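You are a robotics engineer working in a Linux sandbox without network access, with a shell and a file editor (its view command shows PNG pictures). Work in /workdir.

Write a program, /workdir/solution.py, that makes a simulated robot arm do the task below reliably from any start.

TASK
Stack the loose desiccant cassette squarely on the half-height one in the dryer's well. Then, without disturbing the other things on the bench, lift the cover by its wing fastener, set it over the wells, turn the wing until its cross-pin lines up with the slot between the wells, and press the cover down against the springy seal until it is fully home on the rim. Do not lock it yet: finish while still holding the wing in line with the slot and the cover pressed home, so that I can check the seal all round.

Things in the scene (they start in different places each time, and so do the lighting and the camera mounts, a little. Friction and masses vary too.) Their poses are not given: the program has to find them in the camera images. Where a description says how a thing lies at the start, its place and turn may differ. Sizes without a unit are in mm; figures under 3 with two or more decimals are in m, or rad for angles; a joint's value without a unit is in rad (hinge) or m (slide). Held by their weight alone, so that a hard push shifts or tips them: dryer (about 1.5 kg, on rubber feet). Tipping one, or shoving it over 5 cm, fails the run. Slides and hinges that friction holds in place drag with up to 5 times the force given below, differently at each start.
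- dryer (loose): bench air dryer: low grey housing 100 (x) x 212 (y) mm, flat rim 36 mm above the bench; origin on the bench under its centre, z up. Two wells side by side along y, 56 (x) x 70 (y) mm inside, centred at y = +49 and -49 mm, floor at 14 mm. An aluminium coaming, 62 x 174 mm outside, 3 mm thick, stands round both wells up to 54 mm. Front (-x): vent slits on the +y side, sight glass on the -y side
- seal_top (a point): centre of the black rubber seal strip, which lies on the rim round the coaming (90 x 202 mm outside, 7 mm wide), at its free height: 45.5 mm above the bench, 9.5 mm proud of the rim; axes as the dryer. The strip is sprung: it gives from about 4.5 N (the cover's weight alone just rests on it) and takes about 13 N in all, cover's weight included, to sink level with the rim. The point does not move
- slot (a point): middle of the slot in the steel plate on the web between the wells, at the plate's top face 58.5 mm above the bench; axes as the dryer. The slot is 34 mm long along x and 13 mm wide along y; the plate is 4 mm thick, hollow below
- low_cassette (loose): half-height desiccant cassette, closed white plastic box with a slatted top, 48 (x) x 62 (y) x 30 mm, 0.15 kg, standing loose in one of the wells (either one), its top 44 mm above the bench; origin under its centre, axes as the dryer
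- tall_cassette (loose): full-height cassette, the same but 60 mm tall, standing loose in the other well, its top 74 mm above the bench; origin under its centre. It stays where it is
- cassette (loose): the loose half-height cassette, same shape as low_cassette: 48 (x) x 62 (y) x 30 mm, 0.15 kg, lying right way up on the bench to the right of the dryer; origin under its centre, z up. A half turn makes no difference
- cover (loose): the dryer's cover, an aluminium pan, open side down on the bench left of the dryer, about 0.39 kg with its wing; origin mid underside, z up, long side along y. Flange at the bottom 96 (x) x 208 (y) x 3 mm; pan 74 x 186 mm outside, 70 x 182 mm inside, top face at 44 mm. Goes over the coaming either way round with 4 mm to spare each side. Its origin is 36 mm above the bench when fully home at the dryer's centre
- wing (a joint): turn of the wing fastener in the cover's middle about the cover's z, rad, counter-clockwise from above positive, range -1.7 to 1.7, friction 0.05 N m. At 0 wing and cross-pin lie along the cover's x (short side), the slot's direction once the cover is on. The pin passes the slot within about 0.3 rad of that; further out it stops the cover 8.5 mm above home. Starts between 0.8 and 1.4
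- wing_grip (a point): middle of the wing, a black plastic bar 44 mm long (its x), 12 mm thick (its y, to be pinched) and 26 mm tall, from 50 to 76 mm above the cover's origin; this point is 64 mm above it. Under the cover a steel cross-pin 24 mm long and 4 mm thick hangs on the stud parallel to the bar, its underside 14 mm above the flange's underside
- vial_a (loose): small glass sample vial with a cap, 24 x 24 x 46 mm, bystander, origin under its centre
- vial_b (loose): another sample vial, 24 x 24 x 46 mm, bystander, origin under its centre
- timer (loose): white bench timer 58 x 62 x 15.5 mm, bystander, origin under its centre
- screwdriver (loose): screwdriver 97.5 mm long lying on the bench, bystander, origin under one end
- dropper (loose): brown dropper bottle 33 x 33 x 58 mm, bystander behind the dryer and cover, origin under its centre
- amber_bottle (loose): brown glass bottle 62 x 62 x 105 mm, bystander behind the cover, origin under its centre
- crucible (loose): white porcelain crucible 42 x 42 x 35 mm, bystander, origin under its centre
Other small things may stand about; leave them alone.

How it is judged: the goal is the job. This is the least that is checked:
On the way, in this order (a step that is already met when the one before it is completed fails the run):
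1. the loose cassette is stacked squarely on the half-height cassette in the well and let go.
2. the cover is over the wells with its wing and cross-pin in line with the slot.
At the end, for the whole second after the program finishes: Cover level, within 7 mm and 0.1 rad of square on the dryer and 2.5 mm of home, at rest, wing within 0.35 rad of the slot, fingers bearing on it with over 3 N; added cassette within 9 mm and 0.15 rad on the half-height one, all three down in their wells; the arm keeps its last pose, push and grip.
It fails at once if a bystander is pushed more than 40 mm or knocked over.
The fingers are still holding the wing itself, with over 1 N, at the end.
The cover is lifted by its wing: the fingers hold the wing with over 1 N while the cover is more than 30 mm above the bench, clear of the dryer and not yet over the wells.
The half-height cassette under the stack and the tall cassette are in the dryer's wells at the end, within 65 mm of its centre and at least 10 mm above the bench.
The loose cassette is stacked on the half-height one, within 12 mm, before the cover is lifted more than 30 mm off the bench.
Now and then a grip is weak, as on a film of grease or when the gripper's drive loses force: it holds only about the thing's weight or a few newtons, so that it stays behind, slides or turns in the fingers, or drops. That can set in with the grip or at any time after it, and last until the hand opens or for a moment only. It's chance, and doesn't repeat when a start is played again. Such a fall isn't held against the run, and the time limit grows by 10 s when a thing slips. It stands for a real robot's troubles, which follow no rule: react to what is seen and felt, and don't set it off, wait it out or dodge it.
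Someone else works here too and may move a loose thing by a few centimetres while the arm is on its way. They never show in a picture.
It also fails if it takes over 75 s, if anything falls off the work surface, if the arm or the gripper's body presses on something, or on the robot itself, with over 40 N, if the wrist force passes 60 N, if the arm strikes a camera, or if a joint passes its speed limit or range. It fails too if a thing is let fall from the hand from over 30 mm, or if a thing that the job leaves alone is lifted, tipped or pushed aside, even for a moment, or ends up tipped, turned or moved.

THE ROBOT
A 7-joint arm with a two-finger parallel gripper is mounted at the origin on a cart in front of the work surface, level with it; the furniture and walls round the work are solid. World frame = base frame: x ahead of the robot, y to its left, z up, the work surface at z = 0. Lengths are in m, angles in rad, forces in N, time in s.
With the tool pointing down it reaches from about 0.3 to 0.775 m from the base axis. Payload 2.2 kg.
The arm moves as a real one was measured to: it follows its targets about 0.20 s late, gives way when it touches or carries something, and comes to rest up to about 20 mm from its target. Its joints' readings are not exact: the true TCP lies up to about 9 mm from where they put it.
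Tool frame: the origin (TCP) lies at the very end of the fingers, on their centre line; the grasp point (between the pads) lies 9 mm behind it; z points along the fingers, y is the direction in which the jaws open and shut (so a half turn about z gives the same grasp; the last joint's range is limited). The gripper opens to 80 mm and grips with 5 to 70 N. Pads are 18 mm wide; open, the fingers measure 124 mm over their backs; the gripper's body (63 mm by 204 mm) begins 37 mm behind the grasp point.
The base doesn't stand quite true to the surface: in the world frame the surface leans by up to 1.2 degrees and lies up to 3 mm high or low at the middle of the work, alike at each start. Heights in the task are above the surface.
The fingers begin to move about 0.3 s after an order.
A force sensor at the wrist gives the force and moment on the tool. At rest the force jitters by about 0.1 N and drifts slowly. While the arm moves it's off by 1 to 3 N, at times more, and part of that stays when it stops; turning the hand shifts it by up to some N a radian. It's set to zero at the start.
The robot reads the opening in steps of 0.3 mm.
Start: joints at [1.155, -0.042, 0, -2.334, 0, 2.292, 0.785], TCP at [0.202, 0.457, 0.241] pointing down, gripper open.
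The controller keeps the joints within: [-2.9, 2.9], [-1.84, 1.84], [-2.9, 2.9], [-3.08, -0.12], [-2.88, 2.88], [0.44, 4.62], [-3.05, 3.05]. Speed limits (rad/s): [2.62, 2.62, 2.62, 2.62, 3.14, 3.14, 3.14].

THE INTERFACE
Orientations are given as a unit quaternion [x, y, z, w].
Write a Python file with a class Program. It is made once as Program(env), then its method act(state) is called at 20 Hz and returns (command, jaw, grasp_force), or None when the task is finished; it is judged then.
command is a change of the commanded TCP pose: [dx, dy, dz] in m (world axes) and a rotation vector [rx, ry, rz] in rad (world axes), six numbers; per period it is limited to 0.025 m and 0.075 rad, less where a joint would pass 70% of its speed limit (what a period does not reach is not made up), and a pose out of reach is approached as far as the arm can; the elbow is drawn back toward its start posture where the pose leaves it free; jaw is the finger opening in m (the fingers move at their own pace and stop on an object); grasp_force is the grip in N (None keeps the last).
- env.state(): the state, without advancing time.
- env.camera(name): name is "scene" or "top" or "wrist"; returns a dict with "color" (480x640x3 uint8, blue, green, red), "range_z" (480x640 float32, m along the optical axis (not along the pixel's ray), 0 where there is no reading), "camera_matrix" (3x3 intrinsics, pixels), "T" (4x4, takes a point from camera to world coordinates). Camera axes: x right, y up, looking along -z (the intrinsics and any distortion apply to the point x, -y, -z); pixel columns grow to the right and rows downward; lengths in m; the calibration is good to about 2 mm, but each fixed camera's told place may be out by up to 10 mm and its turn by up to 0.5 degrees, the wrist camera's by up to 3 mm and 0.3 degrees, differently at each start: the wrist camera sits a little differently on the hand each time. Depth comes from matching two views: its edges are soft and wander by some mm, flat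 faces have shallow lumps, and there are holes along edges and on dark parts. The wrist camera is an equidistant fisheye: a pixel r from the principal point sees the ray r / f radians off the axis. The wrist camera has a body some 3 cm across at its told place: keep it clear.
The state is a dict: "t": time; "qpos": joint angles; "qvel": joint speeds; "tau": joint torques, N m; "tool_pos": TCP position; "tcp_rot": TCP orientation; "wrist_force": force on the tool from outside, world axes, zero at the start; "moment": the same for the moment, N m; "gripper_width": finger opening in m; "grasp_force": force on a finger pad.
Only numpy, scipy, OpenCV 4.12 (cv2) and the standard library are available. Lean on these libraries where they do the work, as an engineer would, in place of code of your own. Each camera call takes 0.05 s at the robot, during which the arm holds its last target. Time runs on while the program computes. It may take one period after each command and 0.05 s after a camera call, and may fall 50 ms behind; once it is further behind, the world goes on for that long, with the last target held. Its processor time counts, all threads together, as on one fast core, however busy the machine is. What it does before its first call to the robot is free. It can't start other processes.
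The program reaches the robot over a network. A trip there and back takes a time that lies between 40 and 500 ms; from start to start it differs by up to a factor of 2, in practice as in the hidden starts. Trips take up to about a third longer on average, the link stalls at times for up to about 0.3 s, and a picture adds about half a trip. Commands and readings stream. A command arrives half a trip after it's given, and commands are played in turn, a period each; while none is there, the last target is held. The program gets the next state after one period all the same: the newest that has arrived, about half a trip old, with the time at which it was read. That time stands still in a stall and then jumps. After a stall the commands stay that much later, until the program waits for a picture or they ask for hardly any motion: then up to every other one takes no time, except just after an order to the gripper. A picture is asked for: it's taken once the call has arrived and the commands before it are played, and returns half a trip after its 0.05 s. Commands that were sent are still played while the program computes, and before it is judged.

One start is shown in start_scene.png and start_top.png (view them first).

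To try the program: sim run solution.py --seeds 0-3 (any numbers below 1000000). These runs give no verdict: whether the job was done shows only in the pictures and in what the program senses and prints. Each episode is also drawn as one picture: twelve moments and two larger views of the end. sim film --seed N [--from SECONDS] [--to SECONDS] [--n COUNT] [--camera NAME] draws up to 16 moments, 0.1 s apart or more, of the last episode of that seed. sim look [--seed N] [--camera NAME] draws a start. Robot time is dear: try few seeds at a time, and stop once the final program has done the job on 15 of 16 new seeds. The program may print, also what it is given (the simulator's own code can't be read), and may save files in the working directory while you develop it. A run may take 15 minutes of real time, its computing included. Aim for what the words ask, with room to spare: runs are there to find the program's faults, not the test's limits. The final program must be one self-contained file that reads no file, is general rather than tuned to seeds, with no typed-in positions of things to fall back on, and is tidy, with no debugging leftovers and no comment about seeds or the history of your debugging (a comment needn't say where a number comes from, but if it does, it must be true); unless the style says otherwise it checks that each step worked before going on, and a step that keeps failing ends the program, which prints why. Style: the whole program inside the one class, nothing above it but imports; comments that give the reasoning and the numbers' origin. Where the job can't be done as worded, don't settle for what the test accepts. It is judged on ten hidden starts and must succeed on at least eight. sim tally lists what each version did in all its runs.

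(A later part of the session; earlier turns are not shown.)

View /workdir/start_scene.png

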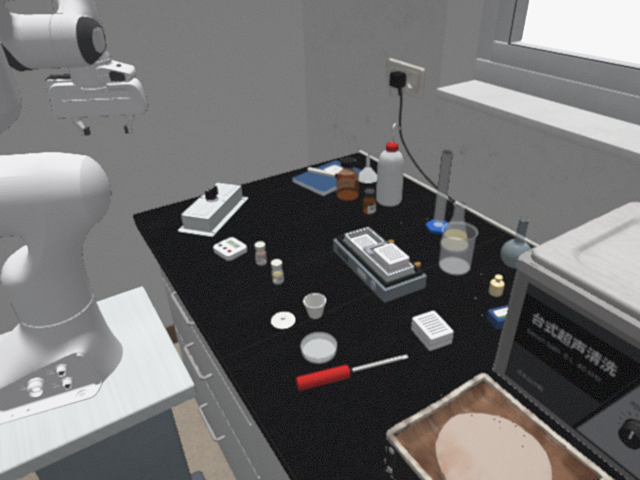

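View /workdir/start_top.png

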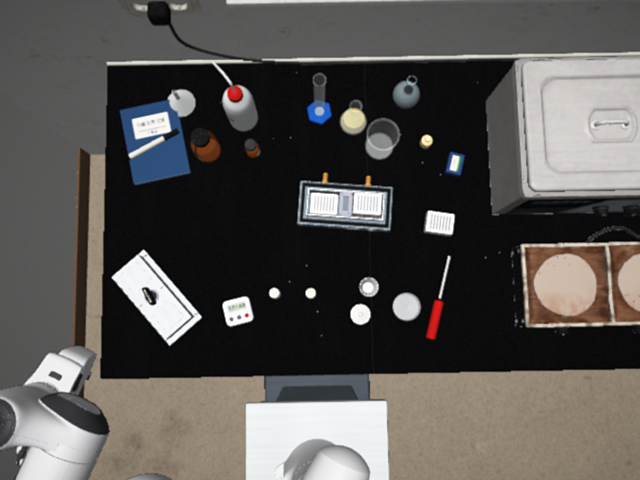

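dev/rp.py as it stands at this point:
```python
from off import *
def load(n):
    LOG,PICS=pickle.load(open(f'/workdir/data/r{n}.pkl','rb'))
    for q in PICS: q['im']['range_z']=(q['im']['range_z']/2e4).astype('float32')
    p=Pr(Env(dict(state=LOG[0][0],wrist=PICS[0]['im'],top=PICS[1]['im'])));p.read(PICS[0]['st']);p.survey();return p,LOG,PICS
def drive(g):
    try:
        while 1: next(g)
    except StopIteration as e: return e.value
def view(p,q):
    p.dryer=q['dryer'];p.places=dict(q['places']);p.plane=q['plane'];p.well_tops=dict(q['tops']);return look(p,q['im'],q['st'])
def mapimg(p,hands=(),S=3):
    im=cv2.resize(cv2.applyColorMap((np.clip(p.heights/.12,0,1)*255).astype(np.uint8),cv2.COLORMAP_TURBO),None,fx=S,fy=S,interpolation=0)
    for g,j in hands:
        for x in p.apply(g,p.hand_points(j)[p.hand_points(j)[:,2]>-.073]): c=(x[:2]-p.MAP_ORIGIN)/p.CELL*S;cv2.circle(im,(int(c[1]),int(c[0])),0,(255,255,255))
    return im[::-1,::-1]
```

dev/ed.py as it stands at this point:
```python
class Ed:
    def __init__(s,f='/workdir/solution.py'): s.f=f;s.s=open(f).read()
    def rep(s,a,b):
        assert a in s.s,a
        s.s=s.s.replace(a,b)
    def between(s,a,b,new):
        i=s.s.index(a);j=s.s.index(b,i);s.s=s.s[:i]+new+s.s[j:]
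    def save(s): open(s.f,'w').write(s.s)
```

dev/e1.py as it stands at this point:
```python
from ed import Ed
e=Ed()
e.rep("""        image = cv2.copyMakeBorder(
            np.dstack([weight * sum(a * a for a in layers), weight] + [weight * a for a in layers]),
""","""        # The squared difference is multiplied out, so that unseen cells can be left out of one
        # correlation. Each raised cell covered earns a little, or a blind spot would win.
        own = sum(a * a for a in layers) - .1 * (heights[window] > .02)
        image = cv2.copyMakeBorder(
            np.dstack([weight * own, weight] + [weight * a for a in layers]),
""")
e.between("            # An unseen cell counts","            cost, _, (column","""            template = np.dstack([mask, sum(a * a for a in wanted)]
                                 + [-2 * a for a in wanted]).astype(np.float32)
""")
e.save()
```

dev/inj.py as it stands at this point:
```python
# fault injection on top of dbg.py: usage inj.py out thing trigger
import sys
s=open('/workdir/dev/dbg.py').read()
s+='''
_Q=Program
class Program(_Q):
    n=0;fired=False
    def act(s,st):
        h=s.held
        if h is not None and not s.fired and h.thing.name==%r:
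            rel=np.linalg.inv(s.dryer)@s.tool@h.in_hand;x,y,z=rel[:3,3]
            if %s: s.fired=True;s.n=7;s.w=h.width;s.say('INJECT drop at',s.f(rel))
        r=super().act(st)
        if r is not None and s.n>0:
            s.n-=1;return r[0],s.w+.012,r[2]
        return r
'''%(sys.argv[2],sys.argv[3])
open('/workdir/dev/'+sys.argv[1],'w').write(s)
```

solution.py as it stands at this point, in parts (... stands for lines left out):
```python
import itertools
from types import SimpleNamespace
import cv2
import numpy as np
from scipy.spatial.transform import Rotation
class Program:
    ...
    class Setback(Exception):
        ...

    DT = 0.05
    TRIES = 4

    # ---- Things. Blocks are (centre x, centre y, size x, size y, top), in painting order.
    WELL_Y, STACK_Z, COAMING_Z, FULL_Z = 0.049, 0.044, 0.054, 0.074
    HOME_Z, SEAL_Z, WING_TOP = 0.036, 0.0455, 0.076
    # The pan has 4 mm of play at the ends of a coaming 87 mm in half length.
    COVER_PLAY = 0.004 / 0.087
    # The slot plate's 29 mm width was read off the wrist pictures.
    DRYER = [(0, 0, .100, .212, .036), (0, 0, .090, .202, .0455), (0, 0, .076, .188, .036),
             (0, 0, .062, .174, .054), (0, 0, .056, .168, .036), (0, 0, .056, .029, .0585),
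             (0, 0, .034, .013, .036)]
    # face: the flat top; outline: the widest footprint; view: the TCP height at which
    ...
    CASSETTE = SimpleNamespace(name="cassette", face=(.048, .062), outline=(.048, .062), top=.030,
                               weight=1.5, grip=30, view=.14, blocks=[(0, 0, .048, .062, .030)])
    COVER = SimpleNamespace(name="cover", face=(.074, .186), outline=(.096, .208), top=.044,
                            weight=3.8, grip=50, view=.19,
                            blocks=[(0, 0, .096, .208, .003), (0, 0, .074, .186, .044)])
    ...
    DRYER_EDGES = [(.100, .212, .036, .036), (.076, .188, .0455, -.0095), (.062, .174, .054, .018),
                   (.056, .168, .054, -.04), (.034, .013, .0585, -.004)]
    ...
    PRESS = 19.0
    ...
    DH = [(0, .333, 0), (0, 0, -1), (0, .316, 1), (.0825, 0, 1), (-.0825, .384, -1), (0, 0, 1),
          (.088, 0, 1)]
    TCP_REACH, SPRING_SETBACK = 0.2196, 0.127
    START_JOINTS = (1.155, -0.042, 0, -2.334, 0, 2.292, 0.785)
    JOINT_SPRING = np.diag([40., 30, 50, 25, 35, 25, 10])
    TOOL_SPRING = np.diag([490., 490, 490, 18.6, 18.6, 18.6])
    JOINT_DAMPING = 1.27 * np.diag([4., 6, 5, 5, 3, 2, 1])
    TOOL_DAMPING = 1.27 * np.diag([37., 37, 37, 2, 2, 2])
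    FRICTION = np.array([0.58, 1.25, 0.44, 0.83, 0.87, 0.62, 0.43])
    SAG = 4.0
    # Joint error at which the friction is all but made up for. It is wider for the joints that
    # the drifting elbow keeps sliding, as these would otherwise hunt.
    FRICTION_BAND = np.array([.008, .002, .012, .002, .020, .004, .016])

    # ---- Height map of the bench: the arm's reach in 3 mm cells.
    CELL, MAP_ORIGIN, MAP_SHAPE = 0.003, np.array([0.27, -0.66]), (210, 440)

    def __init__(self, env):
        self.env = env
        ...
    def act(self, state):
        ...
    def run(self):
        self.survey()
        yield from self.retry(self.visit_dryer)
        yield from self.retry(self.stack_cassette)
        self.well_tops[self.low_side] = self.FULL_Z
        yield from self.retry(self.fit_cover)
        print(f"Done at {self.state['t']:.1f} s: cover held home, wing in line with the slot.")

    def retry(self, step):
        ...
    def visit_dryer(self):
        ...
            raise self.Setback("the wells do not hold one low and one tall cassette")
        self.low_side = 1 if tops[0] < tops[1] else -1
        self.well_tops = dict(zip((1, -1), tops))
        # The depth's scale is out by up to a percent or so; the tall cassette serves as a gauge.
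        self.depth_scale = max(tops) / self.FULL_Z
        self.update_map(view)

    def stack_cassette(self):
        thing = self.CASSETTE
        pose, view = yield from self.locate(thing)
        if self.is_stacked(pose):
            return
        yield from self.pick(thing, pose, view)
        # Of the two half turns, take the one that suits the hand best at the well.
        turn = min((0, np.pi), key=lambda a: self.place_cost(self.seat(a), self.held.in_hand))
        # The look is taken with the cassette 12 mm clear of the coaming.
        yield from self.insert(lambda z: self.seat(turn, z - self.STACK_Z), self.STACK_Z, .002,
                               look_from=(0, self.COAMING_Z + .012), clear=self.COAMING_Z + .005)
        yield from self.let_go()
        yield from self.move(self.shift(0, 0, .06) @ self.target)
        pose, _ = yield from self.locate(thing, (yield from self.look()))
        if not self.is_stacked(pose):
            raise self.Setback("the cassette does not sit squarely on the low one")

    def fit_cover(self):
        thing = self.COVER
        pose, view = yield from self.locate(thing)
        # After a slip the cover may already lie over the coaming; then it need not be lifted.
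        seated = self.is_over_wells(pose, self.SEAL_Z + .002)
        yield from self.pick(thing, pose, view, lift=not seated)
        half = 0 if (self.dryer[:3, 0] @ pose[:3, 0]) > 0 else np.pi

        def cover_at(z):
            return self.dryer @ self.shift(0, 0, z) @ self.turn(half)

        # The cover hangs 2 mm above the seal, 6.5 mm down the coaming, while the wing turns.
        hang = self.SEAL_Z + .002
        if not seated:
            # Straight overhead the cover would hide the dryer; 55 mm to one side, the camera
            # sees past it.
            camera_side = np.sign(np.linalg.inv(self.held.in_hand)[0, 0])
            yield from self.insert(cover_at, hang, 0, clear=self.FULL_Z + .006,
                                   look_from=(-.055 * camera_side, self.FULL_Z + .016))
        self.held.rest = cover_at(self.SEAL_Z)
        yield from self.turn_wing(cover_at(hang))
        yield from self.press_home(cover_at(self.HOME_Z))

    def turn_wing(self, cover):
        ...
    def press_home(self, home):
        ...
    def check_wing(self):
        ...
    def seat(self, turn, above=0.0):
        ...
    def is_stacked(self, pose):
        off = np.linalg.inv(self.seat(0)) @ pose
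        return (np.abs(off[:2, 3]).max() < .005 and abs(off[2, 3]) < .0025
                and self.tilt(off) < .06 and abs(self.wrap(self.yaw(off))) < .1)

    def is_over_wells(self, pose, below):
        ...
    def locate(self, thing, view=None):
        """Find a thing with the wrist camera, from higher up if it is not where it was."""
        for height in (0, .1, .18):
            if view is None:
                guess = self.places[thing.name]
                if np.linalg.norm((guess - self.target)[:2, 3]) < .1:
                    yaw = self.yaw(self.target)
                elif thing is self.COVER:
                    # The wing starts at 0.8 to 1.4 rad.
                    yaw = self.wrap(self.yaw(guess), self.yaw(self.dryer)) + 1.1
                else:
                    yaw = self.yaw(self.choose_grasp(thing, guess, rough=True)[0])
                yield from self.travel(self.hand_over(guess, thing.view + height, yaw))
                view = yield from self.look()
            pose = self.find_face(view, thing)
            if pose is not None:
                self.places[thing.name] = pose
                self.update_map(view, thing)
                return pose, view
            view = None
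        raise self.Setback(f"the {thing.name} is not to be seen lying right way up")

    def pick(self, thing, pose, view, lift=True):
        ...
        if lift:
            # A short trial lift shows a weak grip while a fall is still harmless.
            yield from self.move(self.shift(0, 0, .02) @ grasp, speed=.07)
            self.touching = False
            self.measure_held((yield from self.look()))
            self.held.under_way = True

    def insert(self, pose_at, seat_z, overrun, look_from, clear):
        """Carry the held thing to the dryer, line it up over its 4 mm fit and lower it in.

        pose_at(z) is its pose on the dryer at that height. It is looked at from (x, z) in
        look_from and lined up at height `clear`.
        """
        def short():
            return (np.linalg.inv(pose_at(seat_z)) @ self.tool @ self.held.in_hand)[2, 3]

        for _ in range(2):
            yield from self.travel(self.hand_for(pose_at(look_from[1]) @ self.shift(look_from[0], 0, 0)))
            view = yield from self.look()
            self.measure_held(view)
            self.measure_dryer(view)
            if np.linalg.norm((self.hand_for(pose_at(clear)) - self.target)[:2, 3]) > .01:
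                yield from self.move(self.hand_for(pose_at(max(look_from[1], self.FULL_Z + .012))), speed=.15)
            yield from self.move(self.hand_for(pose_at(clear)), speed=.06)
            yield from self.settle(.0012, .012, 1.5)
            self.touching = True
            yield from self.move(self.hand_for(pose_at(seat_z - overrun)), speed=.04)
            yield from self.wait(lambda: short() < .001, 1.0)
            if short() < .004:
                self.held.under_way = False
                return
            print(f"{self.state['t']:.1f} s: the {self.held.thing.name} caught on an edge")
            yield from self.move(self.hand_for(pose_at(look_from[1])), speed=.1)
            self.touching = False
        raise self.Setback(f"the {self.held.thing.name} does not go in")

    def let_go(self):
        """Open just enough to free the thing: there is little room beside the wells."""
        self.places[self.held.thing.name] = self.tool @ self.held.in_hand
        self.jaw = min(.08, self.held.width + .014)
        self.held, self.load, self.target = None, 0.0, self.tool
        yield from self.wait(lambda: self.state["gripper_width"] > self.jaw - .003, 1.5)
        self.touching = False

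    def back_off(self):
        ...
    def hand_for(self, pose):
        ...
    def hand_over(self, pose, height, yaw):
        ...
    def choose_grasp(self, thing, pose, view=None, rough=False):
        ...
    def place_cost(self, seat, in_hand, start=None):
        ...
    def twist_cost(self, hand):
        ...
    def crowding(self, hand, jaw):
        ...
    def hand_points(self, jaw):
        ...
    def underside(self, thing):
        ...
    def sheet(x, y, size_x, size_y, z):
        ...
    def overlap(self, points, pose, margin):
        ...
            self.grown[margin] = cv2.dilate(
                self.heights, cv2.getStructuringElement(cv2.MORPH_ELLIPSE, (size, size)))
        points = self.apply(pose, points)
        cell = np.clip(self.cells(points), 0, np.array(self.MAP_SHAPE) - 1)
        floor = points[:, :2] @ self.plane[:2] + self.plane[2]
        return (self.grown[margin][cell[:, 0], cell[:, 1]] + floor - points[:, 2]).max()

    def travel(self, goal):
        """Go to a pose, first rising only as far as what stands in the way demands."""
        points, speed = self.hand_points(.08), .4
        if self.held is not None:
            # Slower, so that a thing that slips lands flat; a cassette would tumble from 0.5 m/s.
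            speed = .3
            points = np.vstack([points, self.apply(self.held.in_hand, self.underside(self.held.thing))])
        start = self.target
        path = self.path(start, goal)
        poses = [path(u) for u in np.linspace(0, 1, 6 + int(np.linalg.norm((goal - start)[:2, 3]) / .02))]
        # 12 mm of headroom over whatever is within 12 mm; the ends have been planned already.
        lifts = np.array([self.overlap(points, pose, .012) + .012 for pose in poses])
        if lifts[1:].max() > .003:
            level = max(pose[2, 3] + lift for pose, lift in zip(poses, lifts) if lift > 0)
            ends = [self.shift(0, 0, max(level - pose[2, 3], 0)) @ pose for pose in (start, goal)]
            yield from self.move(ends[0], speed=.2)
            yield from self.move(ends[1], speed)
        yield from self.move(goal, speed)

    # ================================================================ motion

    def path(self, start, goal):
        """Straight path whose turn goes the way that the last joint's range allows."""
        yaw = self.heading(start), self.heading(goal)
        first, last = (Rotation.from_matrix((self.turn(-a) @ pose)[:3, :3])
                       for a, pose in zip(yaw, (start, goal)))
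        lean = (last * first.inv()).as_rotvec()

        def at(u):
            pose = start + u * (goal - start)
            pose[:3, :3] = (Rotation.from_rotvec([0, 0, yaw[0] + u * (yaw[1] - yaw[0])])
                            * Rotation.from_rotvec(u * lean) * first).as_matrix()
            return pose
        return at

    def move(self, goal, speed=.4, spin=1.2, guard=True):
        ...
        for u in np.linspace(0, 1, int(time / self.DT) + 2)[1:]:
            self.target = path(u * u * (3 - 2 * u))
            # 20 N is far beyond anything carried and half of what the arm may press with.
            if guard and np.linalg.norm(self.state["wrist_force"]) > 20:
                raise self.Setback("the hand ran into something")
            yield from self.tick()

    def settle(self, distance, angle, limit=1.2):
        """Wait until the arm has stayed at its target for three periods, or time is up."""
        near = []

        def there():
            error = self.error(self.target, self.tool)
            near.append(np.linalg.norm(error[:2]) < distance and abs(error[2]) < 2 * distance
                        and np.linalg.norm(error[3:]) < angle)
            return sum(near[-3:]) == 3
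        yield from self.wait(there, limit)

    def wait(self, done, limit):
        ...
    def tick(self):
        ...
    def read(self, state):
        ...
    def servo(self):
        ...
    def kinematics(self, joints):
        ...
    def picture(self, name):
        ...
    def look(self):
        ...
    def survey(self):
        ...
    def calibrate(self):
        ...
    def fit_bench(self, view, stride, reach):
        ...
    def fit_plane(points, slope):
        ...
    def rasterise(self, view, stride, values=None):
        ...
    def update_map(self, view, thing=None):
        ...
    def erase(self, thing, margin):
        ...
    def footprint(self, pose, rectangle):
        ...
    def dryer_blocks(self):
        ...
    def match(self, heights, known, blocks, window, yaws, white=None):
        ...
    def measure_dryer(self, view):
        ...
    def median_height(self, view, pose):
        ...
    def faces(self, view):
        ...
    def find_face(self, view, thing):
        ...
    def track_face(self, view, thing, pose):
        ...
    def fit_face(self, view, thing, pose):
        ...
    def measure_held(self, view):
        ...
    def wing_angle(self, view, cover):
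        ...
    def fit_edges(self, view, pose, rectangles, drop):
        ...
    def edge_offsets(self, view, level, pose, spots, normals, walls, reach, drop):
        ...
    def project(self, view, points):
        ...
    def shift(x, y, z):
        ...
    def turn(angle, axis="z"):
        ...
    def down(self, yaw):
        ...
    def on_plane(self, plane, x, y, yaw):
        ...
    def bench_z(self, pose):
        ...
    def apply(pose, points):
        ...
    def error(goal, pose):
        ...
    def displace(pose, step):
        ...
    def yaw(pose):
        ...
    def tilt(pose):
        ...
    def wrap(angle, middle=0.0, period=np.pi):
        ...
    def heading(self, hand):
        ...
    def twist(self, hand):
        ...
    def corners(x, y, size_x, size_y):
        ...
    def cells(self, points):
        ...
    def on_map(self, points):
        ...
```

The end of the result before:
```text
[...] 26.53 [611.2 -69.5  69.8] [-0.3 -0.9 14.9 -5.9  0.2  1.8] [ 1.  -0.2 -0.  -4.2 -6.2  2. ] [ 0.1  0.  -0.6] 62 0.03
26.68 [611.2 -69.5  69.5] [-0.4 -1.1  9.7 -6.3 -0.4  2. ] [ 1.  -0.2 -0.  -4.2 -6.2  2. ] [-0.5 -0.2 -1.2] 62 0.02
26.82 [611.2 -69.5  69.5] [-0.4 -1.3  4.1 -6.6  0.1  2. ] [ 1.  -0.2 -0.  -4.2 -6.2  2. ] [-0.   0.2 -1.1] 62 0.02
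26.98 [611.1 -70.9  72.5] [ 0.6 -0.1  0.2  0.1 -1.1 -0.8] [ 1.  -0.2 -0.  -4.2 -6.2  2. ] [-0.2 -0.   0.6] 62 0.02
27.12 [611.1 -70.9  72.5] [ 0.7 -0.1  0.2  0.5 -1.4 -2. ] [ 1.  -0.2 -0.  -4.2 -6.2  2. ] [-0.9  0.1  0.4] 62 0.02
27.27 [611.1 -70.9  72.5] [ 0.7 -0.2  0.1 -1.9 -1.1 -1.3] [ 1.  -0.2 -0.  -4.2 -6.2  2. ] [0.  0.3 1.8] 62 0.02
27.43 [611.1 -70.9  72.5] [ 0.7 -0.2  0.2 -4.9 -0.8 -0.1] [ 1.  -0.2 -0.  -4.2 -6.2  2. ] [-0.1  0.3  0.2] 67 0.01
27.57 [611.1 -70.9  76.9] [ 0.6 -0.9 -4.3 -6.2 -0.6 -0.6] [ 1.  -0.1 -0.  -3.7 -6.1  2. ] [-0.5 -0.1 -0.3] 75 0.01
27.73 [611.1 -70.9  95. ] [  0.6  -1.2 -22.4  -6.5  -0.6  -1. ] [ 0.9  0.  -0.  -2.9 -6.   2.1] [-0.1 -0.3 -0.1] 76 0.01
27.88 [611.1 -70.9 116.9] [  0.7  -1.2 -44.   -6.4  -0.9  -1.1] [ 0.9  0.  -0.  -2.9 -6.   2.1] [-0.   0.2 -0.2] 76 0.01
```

```bash
cd /workdir; cat > dev/t7.py <<'E'
from rp import *
for n in (1541,1542,1718,1719,1720,1721,1761,1764,1777,1785,2049,2050,2084,2085):
    p,LOG,PICS=load(n);v=view(p,PICS[2]);p.measure_dryer(v);o=[]
    t=PICS[3]['tops']
    for s in (1,-1):
        b=p.dryer@p.shift(0,s*.049,t[s]-.03);r=p.track_face(v,p.CASSETTE,b)
        o.append((round(t[s]*1e3),None if r is None else xyz(np.linalg.inv(b)@r),'%.0f %.2f'%p.quality))
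    print(n,*sorted(o,key=lambda a:a[0]))
E
python3 dev/t7.py
```

```text
1541 (45, array([ 0.8,  1.5, -0. , -7.6]), '33 1.00') (75, array([ 1. ,  0.6, -0. , -5.5]), '30 0.90')
1542 (44, array([ 0.1,  1. , -0. , 17. ]), '31 0.89') (74, array([ 0.9, -0.4, -0.1, -0.9]), '32 0.97')
1718 (44, array([  0.5,  -0.5,  -0.1, -12.4]), '32 1.00') (74, array([ 0.3, -1.7, -0.1,  1.1]), '31 0.97')
1719 (44, array([ -0.2,  -0.6,  -0.2, -17.8]), '28 1.00') (74, array([-0.5,  1.2, -0.1, -8.1]), '35 1.00')
1720 (45, array([ 1.1, -0.6, -0.1,  2.9]), '34 1.00') (74, array([-0.6, -0.8,  0. ,  1.9]), '35 0.97')
1721 (44, array([  1.1,   0.5,  -0.1, -18.4]), '32 0.97') (74, array([ 1.1, -1.4, -0.1,  3.3]), '32 1.00')
1761 (44, array([ 1.4, -0.2,  0.1, -5.8]), '29 1.00') (74, array([ 0.9, -0.1, -0. , -2.7]), '32 0.96')
1764 (44, array([ 1.1,  0.4, -0.1, -5.2]), '33 0.97') (74, array([ 0.1,  0.1, -0. , -1.6]), '35 0.96')
1777 (44, array([ 1.3, -1.3, -0.1, -8.1]), '21 0.92') (74, array([ -0.2,   0.1,  -0. , -13.1]), '32 0.98')
1785 (45, array([ 0.9,  0.7, -0.2, -7.2]), '31 0.93') (75, array([-0.8,  0.2, -0. ,  4. ]), '30 0.98')
2049 (45, array([0.7, 1.6, 0. , 5.3]), '31 1.00') (75, array([ 0.5, -0.8, -0.1,  0.1]), '31 0.98')
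2050 (45, array([-0.1,  0.4,  0.2,  0.4]), '27 0.88') (75, array([ 1. , -0.5,  0.1, -7.3]), '33 0.97')
2084 (45, array([  1. ,   1.3,  -0.1, -11.1]), '32 1.00') (74, array([ 0.1, -1. , -0.1,  8.3]), '33 1.00')
2085 (44, array([1.3, 1.3, 0.1, 5.6]), '22 1.00') (74, array([-0.2, -0. , -0.1, -5.1]), '35 1.00')
```

```bash
cd /workdir; cat > dev/e1.py <<'E'
from ed import Ed
e=Ed()
e.rep("        self.well_tops[self.low_side] = self.FULL_Z\n","")
e.between("    def stack_cassette","    def fit_cover",'''    def stack_cassette(self):
        thing = self.CASSETTE
        pose, view = yield from self.locate(thing)
        # After a slip it may have dropped into place by itself.
        if not self.is_stacked(pose):
            yield from self.pick(thing, pose, view)
            # Of the two half turns, take the one that suits the hand best at the well.
            turn = min((0, np.pi), key=lambda a: self.place_cost(self.seat(a), self.held.in_hand))
            # From 12 mm over the coaming the camera sees the dryer round the cassette.
            yield from self.insert(lambda z: self.seat(turn, z - self.STACK_Z), self.STACK_Z - .002,
                                   self.COAMING_Z + .005, [(0, self.COAMING_Z + .012, True)] * 2)
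            yield from self.let_go()
            yield from self.move(self.shift(0, 0, .035) @ self.target)
        # The hand is turned as it will be when it brings the cover, which will hide the dryer:
        # this picture both checks the stack and aims the cover.
        between = self.dryer @ self.shift(0, self.low_side * self.WELL_Y / 2, 0)
        yield from self.travel(self.hand_over(between, .17, self.yaw(self.dryer) + self.WING_START))
        pose, view = yield from self.locate(thing, (yield from self.look()))
        if not self.is_stacked(pose):
            raise self.Setback("the cassette does not sit squarely on the low one")
        self.well_tops[self.low_side] = self.FULL_Z
        self.measure_dryer(view)
        self.update_map(view)

''')
e.between("            # Straight overhead the cover","        self.held.rest =",'''            # The dryer is looked for anew only if the cover catches: that takes a look from
            # 55 mm to one side, where the cover would tip off the dryer if it slipped.
            aside = -.055 * np.sign(np.linalg.inv(self.held.in_hand)[0, 0])
            yield from self.insert(cover_at, hang, self.FULL_Z + .006,
                                   [(0, self.FULL_Z + .012, False), (aside, self.FULL_Z + .016, True)])
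''')
e.between("    def insert(","    def let_go",'''    def insert(self, pose_at, end_z, clear_z, looks):
        """Carry the held thing to the dryer, line it up over its 4 mm fit and lower it in.

        pose_at(z) is its pose on the dryer at that height. Each try begins with a look from
        (x, z, whether the dryer is in view), lines up at clear_z and goes down to end_z.
        """
        def short():
            return (np.linalg.inv(pose_at(end_z)) @ self.tool @ self.held.in_hand)[2, 3]

        def pushed():
            return self.state["wrist_force"][2] - hanging > 6

        for x, z, dryer_in_view in looks:
            goal = self.hand_for(pose_at(z) @ self.shift(x, 0, 0))
            # Come in along the dryer's length: across its side, a thing that slips would roll.
            away = (self.target - goal)[:3, 3]
            along = self.dryer[:3, 1] * np.sign(away @ self.dryer[:3, 1])
            distance = np.linalg.norm(away[:2])
            yield from self.travel(goal, along * min(.2, .6 * distance) if distance > .1 else None)
            view = yield from self.look()
            self.measure_held(view)
            if dryer_in_view:
                self.measure_dryer(view)
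            if np.linalg.norm((self.hand_for(pose_at(z)) - self.target)[:2, 3]) > .01:
                yield from self.move(self.hand_for(pose_at(self.FULL_Z + .012)), speed=.15)
            yield from self.move(self.hand_for(pose_at(clear_z)), speed=.06)
            yield from self.settle(.0012, .012, 1.5)
            hanging, trim = self.state["wrist_force"][2], self.trim.copy()
            yield from self.move(self.hand_for(pose_at(end_z)), speed=.04, until=pushed)
            self.touching = True
            yield from self.wait(lambda: short() < .003 or pushed(), 1.0)
            # An edge stops it at least 6.5 mm short.
            if short() < .005:
                self.held.under_way = False
                return
            print(f"{self.state['t']:.1f} s: the {self.held.thing.name} caught on an edge")
            self.trim = trim
            yield from self.move(self.hand_for(pose_at(z)), speed=.1, guard=False)
            self.touching = False
        raise self.Setback(f"the {self.held.thing.name} does not go in")

''')
e.rep("self.held, self.load, self.target = None, 0.0, self.tool\n","self.held, self.load = None, 0.0\n")
e.rep("""                    # The wing starts at 0.8 to 1.4 rad.
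                    yaw = self.wrap(self.yaw(guess), self.yaw(self.dryer)) + 1.1""","""                    yaw = self.wrap(self.yaw(guess), self.yaw(self.dryer)) + self.WING_START""")
e.rep("    # The pan has 4 mm","    WING_START = 1.1    # the middle of 0.8 to 1.4\n    # The pan has 4 mm")
e.rep("np.abs(off[:2, 3]).max() < .005 and","np.abs(off[:2, 3]).max() < .006 and")
e.rep("[.008, .002, .012, .002, .020, .004, .016]","[.005, .002, .010, .002, .020, .004, .016]")
e.rep("def travel(self, goal):","def travel(self, goal, approach=None):")
e.rep("path = self.path(start, goal)\n        poses","path = self.path(start, goal, approach)\n        poses")
e.rep("""            yield from self.move(ends[1], speed)
        yield from self.move(goal, speed)""","""            yield from self.move(ends[1], speed, approach=approach)
            approach = None
        yield from self.move(goal, speed, approach=approach)""")
e.between("    def path(self","    def settle",'''    def path(self, start, goal, approach):
        """Poses from 0 to 1 along a path whose turn goes the way the last joint's range allows.

        It is straight, or else a parabola that comes in from goal + approach, turning early.
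        """
        yaw = self.heading(start), self.heading(goal)
        first, last = (Rotation.from_matrix((self.turn(-a) @ pose)[:3, :3])
                       for a, pose in zip(yaw, (start, goal)))
        lean = (last * first.inv()).as_rotvec()

        def at(u):
            part = u if approach is None else u * (2 - u)
            pose = start + part * (goal - start)
            if approach is not None:
                pose[:3, 3] += 2 * u * (1 - u) * approach
            pose[:3, :3] = (Rotation.from_rotvec([0, 0, yaw[0] + part * (yaw[1] - yaw[0])])
                            * Rotation.from_rotvec(part * lean) * first).as_matrix()
            return pose
        return at

    def move(self, goal, speed=.4, spin=1.2, guard=True, approach=None, until=lambda: False):
        """Smooth move at peak rates that stay under those at which commands get cut short."""
        start, path = self.target, self.path(self.target, goal, approach)
        distance = np.linalg.norm((goal - start)[:3, 3])
        swing = max(abs(self.heading(goal) - self.heading(start)),
                    2 * self.tilt(np.linalg.inv(start) @ goal),
                    .75 * abs(self.twist(goal) - self.twist(start)))
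        if approach is not None:
            # The parabola is a little longer, and its turn peaks a third faster.
            distance, swing = 1.1 * distance, 1.33 * swing
        # The cubic ramp peaks at 1.5 times its mean rate; the root term allows 1 m/s2.
        time = max(1.5 * distance / speed, 1.5 * swing / spin, np.sqrt(6 * distance))
        for u in np.linspace(0, 1, int(time / self.DT) + 2)[1:]:
            if until():
                return
            # 20 N is far beyond anything carried and half of what the arm may press with.
            if guard and np.linalg.norm(self.state["wrist_force"]) > 20:
                raise self.Setback("the hand ran into something")
            self.target = path(u * u * (3 - 2 * u))
            yield from self.tick()

''')
e.rep("        for height in (0, .1, .18):","        for height in (0, .1):")
e.save()
E
python3 dev/e1.py; python3 dev/mk.py
python3 dev/inj.py i1.py cover "z>.06 and y<.24"; python3 dev/inj.py i2.py cover "abs(y)<.03"; sim run dev/i1.py --seeds 14-15; sim run dev/i2.py --seeds 12-13
```

```text
seed 14: ran (52.83 s, 1.02 s of it while the program computed)
  peaks (forces smoothed over 0.04 s; joint_speed as a share of its limit): {'wrist_N': 21.31, 'joint_speed': 0.47}
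  printed:
      4.1 dryer moved [5.2 -11.7 6.5 | -0.001 t0.007]
      6.5 cassette vs seat [-41.9 -247.3 -43.9 | -0.384 t0.008]
      6.5 grasp cassette [550.2 -301.4 14.1 | -0.184 t0.029] w 0.048 hd 1.39 lean 0.03 crowd 0
      12.1 held d [-0.3 0.3 -0.0 | 0.000 t0.002] on dryer [-39.7 -198.5 22.0 | -0.387 t0.001] q18 0.95 gf 30
      15.2 held d [0.1 0.1 -0.0 | 0.007 t0.002] on dryer [-3.3 49.2 64.4 | -0.003 t0.005] q18 0.95 gf 30
      15.2 dryer moved [1.2 -0.3 0.6 | -0.003 t0.002]
      20.3 cassette vs seat [-1.7 -2.7 0.5 | -0.011 t0.008]
      20.3 dryer moved [-1.4 -1.2 -0.0 | -0.000 t0.001]
      22.9 grasp cover [571.5 216.0 5.6 | 0.174 t0.023] w 0.012 hd 1.49 lean 0.02 crowd 1
      28.4 held d [0.7 0.7 -0.3 | -0.005 t0.002] on dryer [81.9 307.5 23.7 | -0.029 t0.009] q31 1.00 gf 50
      30.6 INJECT drop at [45.0 237.1 92.1 | -0.009 t0.007]
    31.3 s, fit_cover: the cover slipped from the fingers
      33.0 grasp cover [533.5 -41.4 71.5 | 0.187 t0.301] w 0.012 hd 1.48 lean 0.30 crowd 0
      38.7 held d [0.1 0.7 -0.5 | 0.002 t0.013] on dryer [-6.7 58.4 82.1 | -0.013 t0.280] q31 1.00 gf 50
      40.7 held d [0.0 0.0 -0.0 | 0.001 t0.001] on dryer [-0.3 1.8 83.6 | 0.003 t0.006] q31 0.99 gf 50
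      47.3 held d [-0.4 0.0 0.2 | -0.012 t0.013] on dryer [0.2 1.0 46.6 | -0.009 t0.010] q56 0.96 gf 50
      50.8 held d [-0.0 0.3 0.2 | 0.000 t0.002] on dryer [-0.2 1.4 36.3 | -0.008 t0.010] q57 0.93 gf 50
    Cover 0.4 mm above home, pressed with 20.3 N.
    Done at 51.3 s: cover held home, wing in line with the slot.
      log r2215
seed 15: ran (57.22 s, 1.05 s of it while the program computed)
  peaks (forces smoothed over 0.04 s; joint_speed as a share of its limit): {'wrist_N': 20.78, 'joint_speed': 0.5}
  printed:
      4.0 dryer moved [2.5 -4.3 3.3 | -0.011 t0.009]
      8.3 cassette vs seat [1.9 -372.8 -44.3 | 0.119 t0.009]
      8.3 grasp cassette [519.2 -371.2 16.0 | -0.092 t0.031] w 0.048 hd 1.48 lean 0.28 crowd 0
      16.1 held d [-0.2 -1.0 -0.2 | 0.001 t0.005] on dryer [4.0 -323.1 21.2 | 0.117 t0.014] q27 0.84 gf 30
      19.8 held d [0.2 0.0 0.0 | -0.007 t0.002] on dryer [-0.3 49.0 66.1 | -0.004 t0.006] q27 0.88 gf 30
      19.8 dryer moved [2.2 -0.6 1.2 | -0.001 t0.008]
      24.3 cassette vs seat [-0.3 -3.6 -0.0 | 0.018 t0.006]
      24.3 dryer moved [-1.4 -1.5 -0.5 | -0.000 t0.002]
      26.6 grasp cover [500.3 268.3 4.9 | -0.107 t0.024] w 0.012 hd 1.24 lean 0.02 crowd 0
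      32.1 held d [-0.7 -0.6 -0.3 | 0.002 t0.003] on dryer [-150.3 301.4 24.9 | 0.112 t0.010] q32 1.00 gf 50
      34.2 INJECT drop at [-82.2 237.5 95.4 | 0.063 t0.005]
    35.1 s, fit_cover: the cover slipped from the fingers
      37.0 grasp cover [595.2 59.7 47.4 | 0.089 t0.419] w 0.012 hd 1.41 lean 0.42 crowd 0
      42.9 held d [0.9 1.3 -0.1 | -0.002 t0.005] on dryer [-12.2 118.1 60.9 | 0.294 t0.384] q31 1.00 gf 50
      45.5 held d [-0.1 0.1 0.0 | -0.001 t0.003] on dryer [-2.2 0.3 87.8 | 0.004 t0.006] q26 0.85 gf 50
      51.9 held d [-0.5 0.0 0.2 | -0.010 t0.012] on dryer [-0.4 0.0 46.9 | -0.010 t0.012] q60 0.92 gf 50
      55.3 held d [-0.0 0.5 0.2 | 0.000 t0.009] on dryer [-1.0 0.2 35.9 | -0.009 t0.015] q58 0.94 gf 50
    Cover 0.4 mm above home, pressed with 19.3 N.
    Done at 55.7 s: cover held home, wing in line with the slot.
      log r2217
seed 14 drawn, picture: /workdir/pics/film_26_14.png
seed 15 drawn, picture: /workdir/pics/film_26_15.png
2 run
seed 12: ran (43.81 s, 1.05 s of it while the program computed)
  peaks (forces smoothed over 0.04 s; joint_speed as a share of its limit): {'wrist_N': 21.37, 'joint_speed': 0.49}
  printed:
      3.8 dryer moved [7.2 -4.9 9.3 | 0.058 t0.009]
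      6.8 cassette vs seat [-44.2 -263.3 -44.5 | 0.129 t0.010]
      6.8 grasp cassette [471.6 -346.4 15.5 | -0.013 t0.029] w 0.048 hd 1.56 lean 0.03 crowd 6
      11.7 held d [-0.4 -0.4 -0.3 | -0.009 t0.003] on dryer [-42.3 -311.4 20.3 | 0.123 t0.005] q28 0.95 gf 30
      14.5 held d [0.2 0.1 0.0 | 0.003 t0.002] on dryer [-1.3 -46.7 67.5 | -0.001 t0.005] q26 0.90 gf 30
      14.5 dryer moved [-0.6 -0.5 -0.5 | -0.002 t0.004]
      18.6 cassette vs seat [0.8 -3.0 1.1 | -0.011 t0.003]
      18.6 dryer moved [0.1 -1.4 0.7 | -0.002 t0.001]
      20.8 grasp cover [549.6 249.3 5.7 | 0.135 t0.023] w 0.012 hd 1.50 lean 0.02 crowd 0
      25.9 held d [0.5 0.6 -0.4 | -0.005 t0.004] on dryer [-50.8 292.5 25.5 | 0.275 t0.012] q31 1.00 gf 50
      28.6 INJECT drop at [-1.1 28.2 93.4 | 0.008 t0.006]
      29.0 held d [-0.3 -0.1 -7.1 | 0.004 t0.002] on dryer [-1.6 -1.3 81.3 | 0.011 t0.003] q32 1.00 gf 50
    29.4 s, fit_cover: the cover slipped from the fingers
      30.3 grasp cover [556.3 -45.2 56.0 | -0.132 t0.026] w 0.012 hd 1.22 lean 0.03 crowd 0
      38.6 held d [-0.8 -0.2 -0.1 | -0.006 t0.008] on dryer [0.6 0.9 47.2 | -0.002 t0.010] q54 0.96 gf 50
      42.0 held d [0.0 0.0 0.2 | 0.002 t0.001] on dryer [-0.3 1.0 36.0 | 0.002 t0.013] q55 0.95 gf 50
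    Cover 0.3 mm above home, pressed with 19.9 N.
    Done at 42.4 s: cover held home, wing in line with the slot.
      log r2250
seed 13: ran (45.58 s, 1.02 s of it while the program computed)
  peaks (forces smoothed over 0.04 s; joint_speed as a share of its limit): {'wrist_N': 20.91, 'joint_speed': 0.36}; upsets: ['cassette was moved 32 mm at 5.0 s']
  printed:
      3.9 dryer moved [-10.5 -6.5 8.8 | -0.000 t0.012]
      5.9 cassette vs seat [-97.0 -260.5 -45.9 | 0.140 t0.004]
      5.9 grasp cassette [468.9 -350.0 15.9 | 0.040 t0.027] w 0.048 hd 1.61 lean 0.03 crowd 1
      12.3 held d [-0.0 0.6 -0.4 | 0.004 t0.004] on dryer [-97.0 -309.6 20.1 | 0.133 t0.004] q29 0.93 gf 30
      15.2 held d [-0.1 -0.0 -0.0 | -0.000 t0.002] on dryer [-0.6 -46.1 69.7 | -0.005 t0.005] q31 0.93 gf 30
      15.2 dryer moved [-0.3 0.2 -0.5 | -0.002 t0.004]
      19.7 cassette vs seat [1.1 -2.0 1.0 | -0.028 t0.003]
      19.7 dryer moved [0.6 -1.2 0.7 | -0.000 t0.003]
      22.4 grasp cover [494.1 288.6 5.2 | -0.160 t0.022] w 0.012 hd 1.11 lean 0.02 crowd 0
      27.9 held d [-1.0 -0.3 -0.6 | 0.005 t0.004] on dryer [-136.0 330.2 24.7 | -0.055 t0.013] q32 1.00 gf 50
      31.1 INJECT drop at [-3.7 23.0 88.5 | 0.003 t0.006]
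      31.4 held d [0.2 -0.2 -0.0 | -0.000 t0.002] on dryer [-2.8 -1.2 86.6 | 0.003 t0.008] q29 0.94 gf 50
    31.8 s, fit_cover: the cover slipped from the fingers
      32.7 grasp cover [592.9 -52.0 56.5 | -0.101 t0.025] w 0.012 hd 1.15 lean 0.03 crowd 0
      40.4 held d [-0.7 -0.5 -0.3 | -0.003 t0.009] on dryer [0.0 1.4 46.4 | -0.004 t0.011] q58 0.93 gf 50
      43.7 held d [0.1 0.3 0.2 | 0.002 t0.003] on dryer [-0.7 1.4 35.6 | 0.002 t0.013] q55 0.93 gf 50
    Cover 0.3 mm above home, pressed with 19.4 N.
    Done at 44.1 s: cover held home, wing in line with the slot.
      log r2251
seed 12 drawn, picture: /workdir/pics/film_28_12.png
seed 13 drawn, picture: /workdir/pics/film_28_13.png
2 run
```

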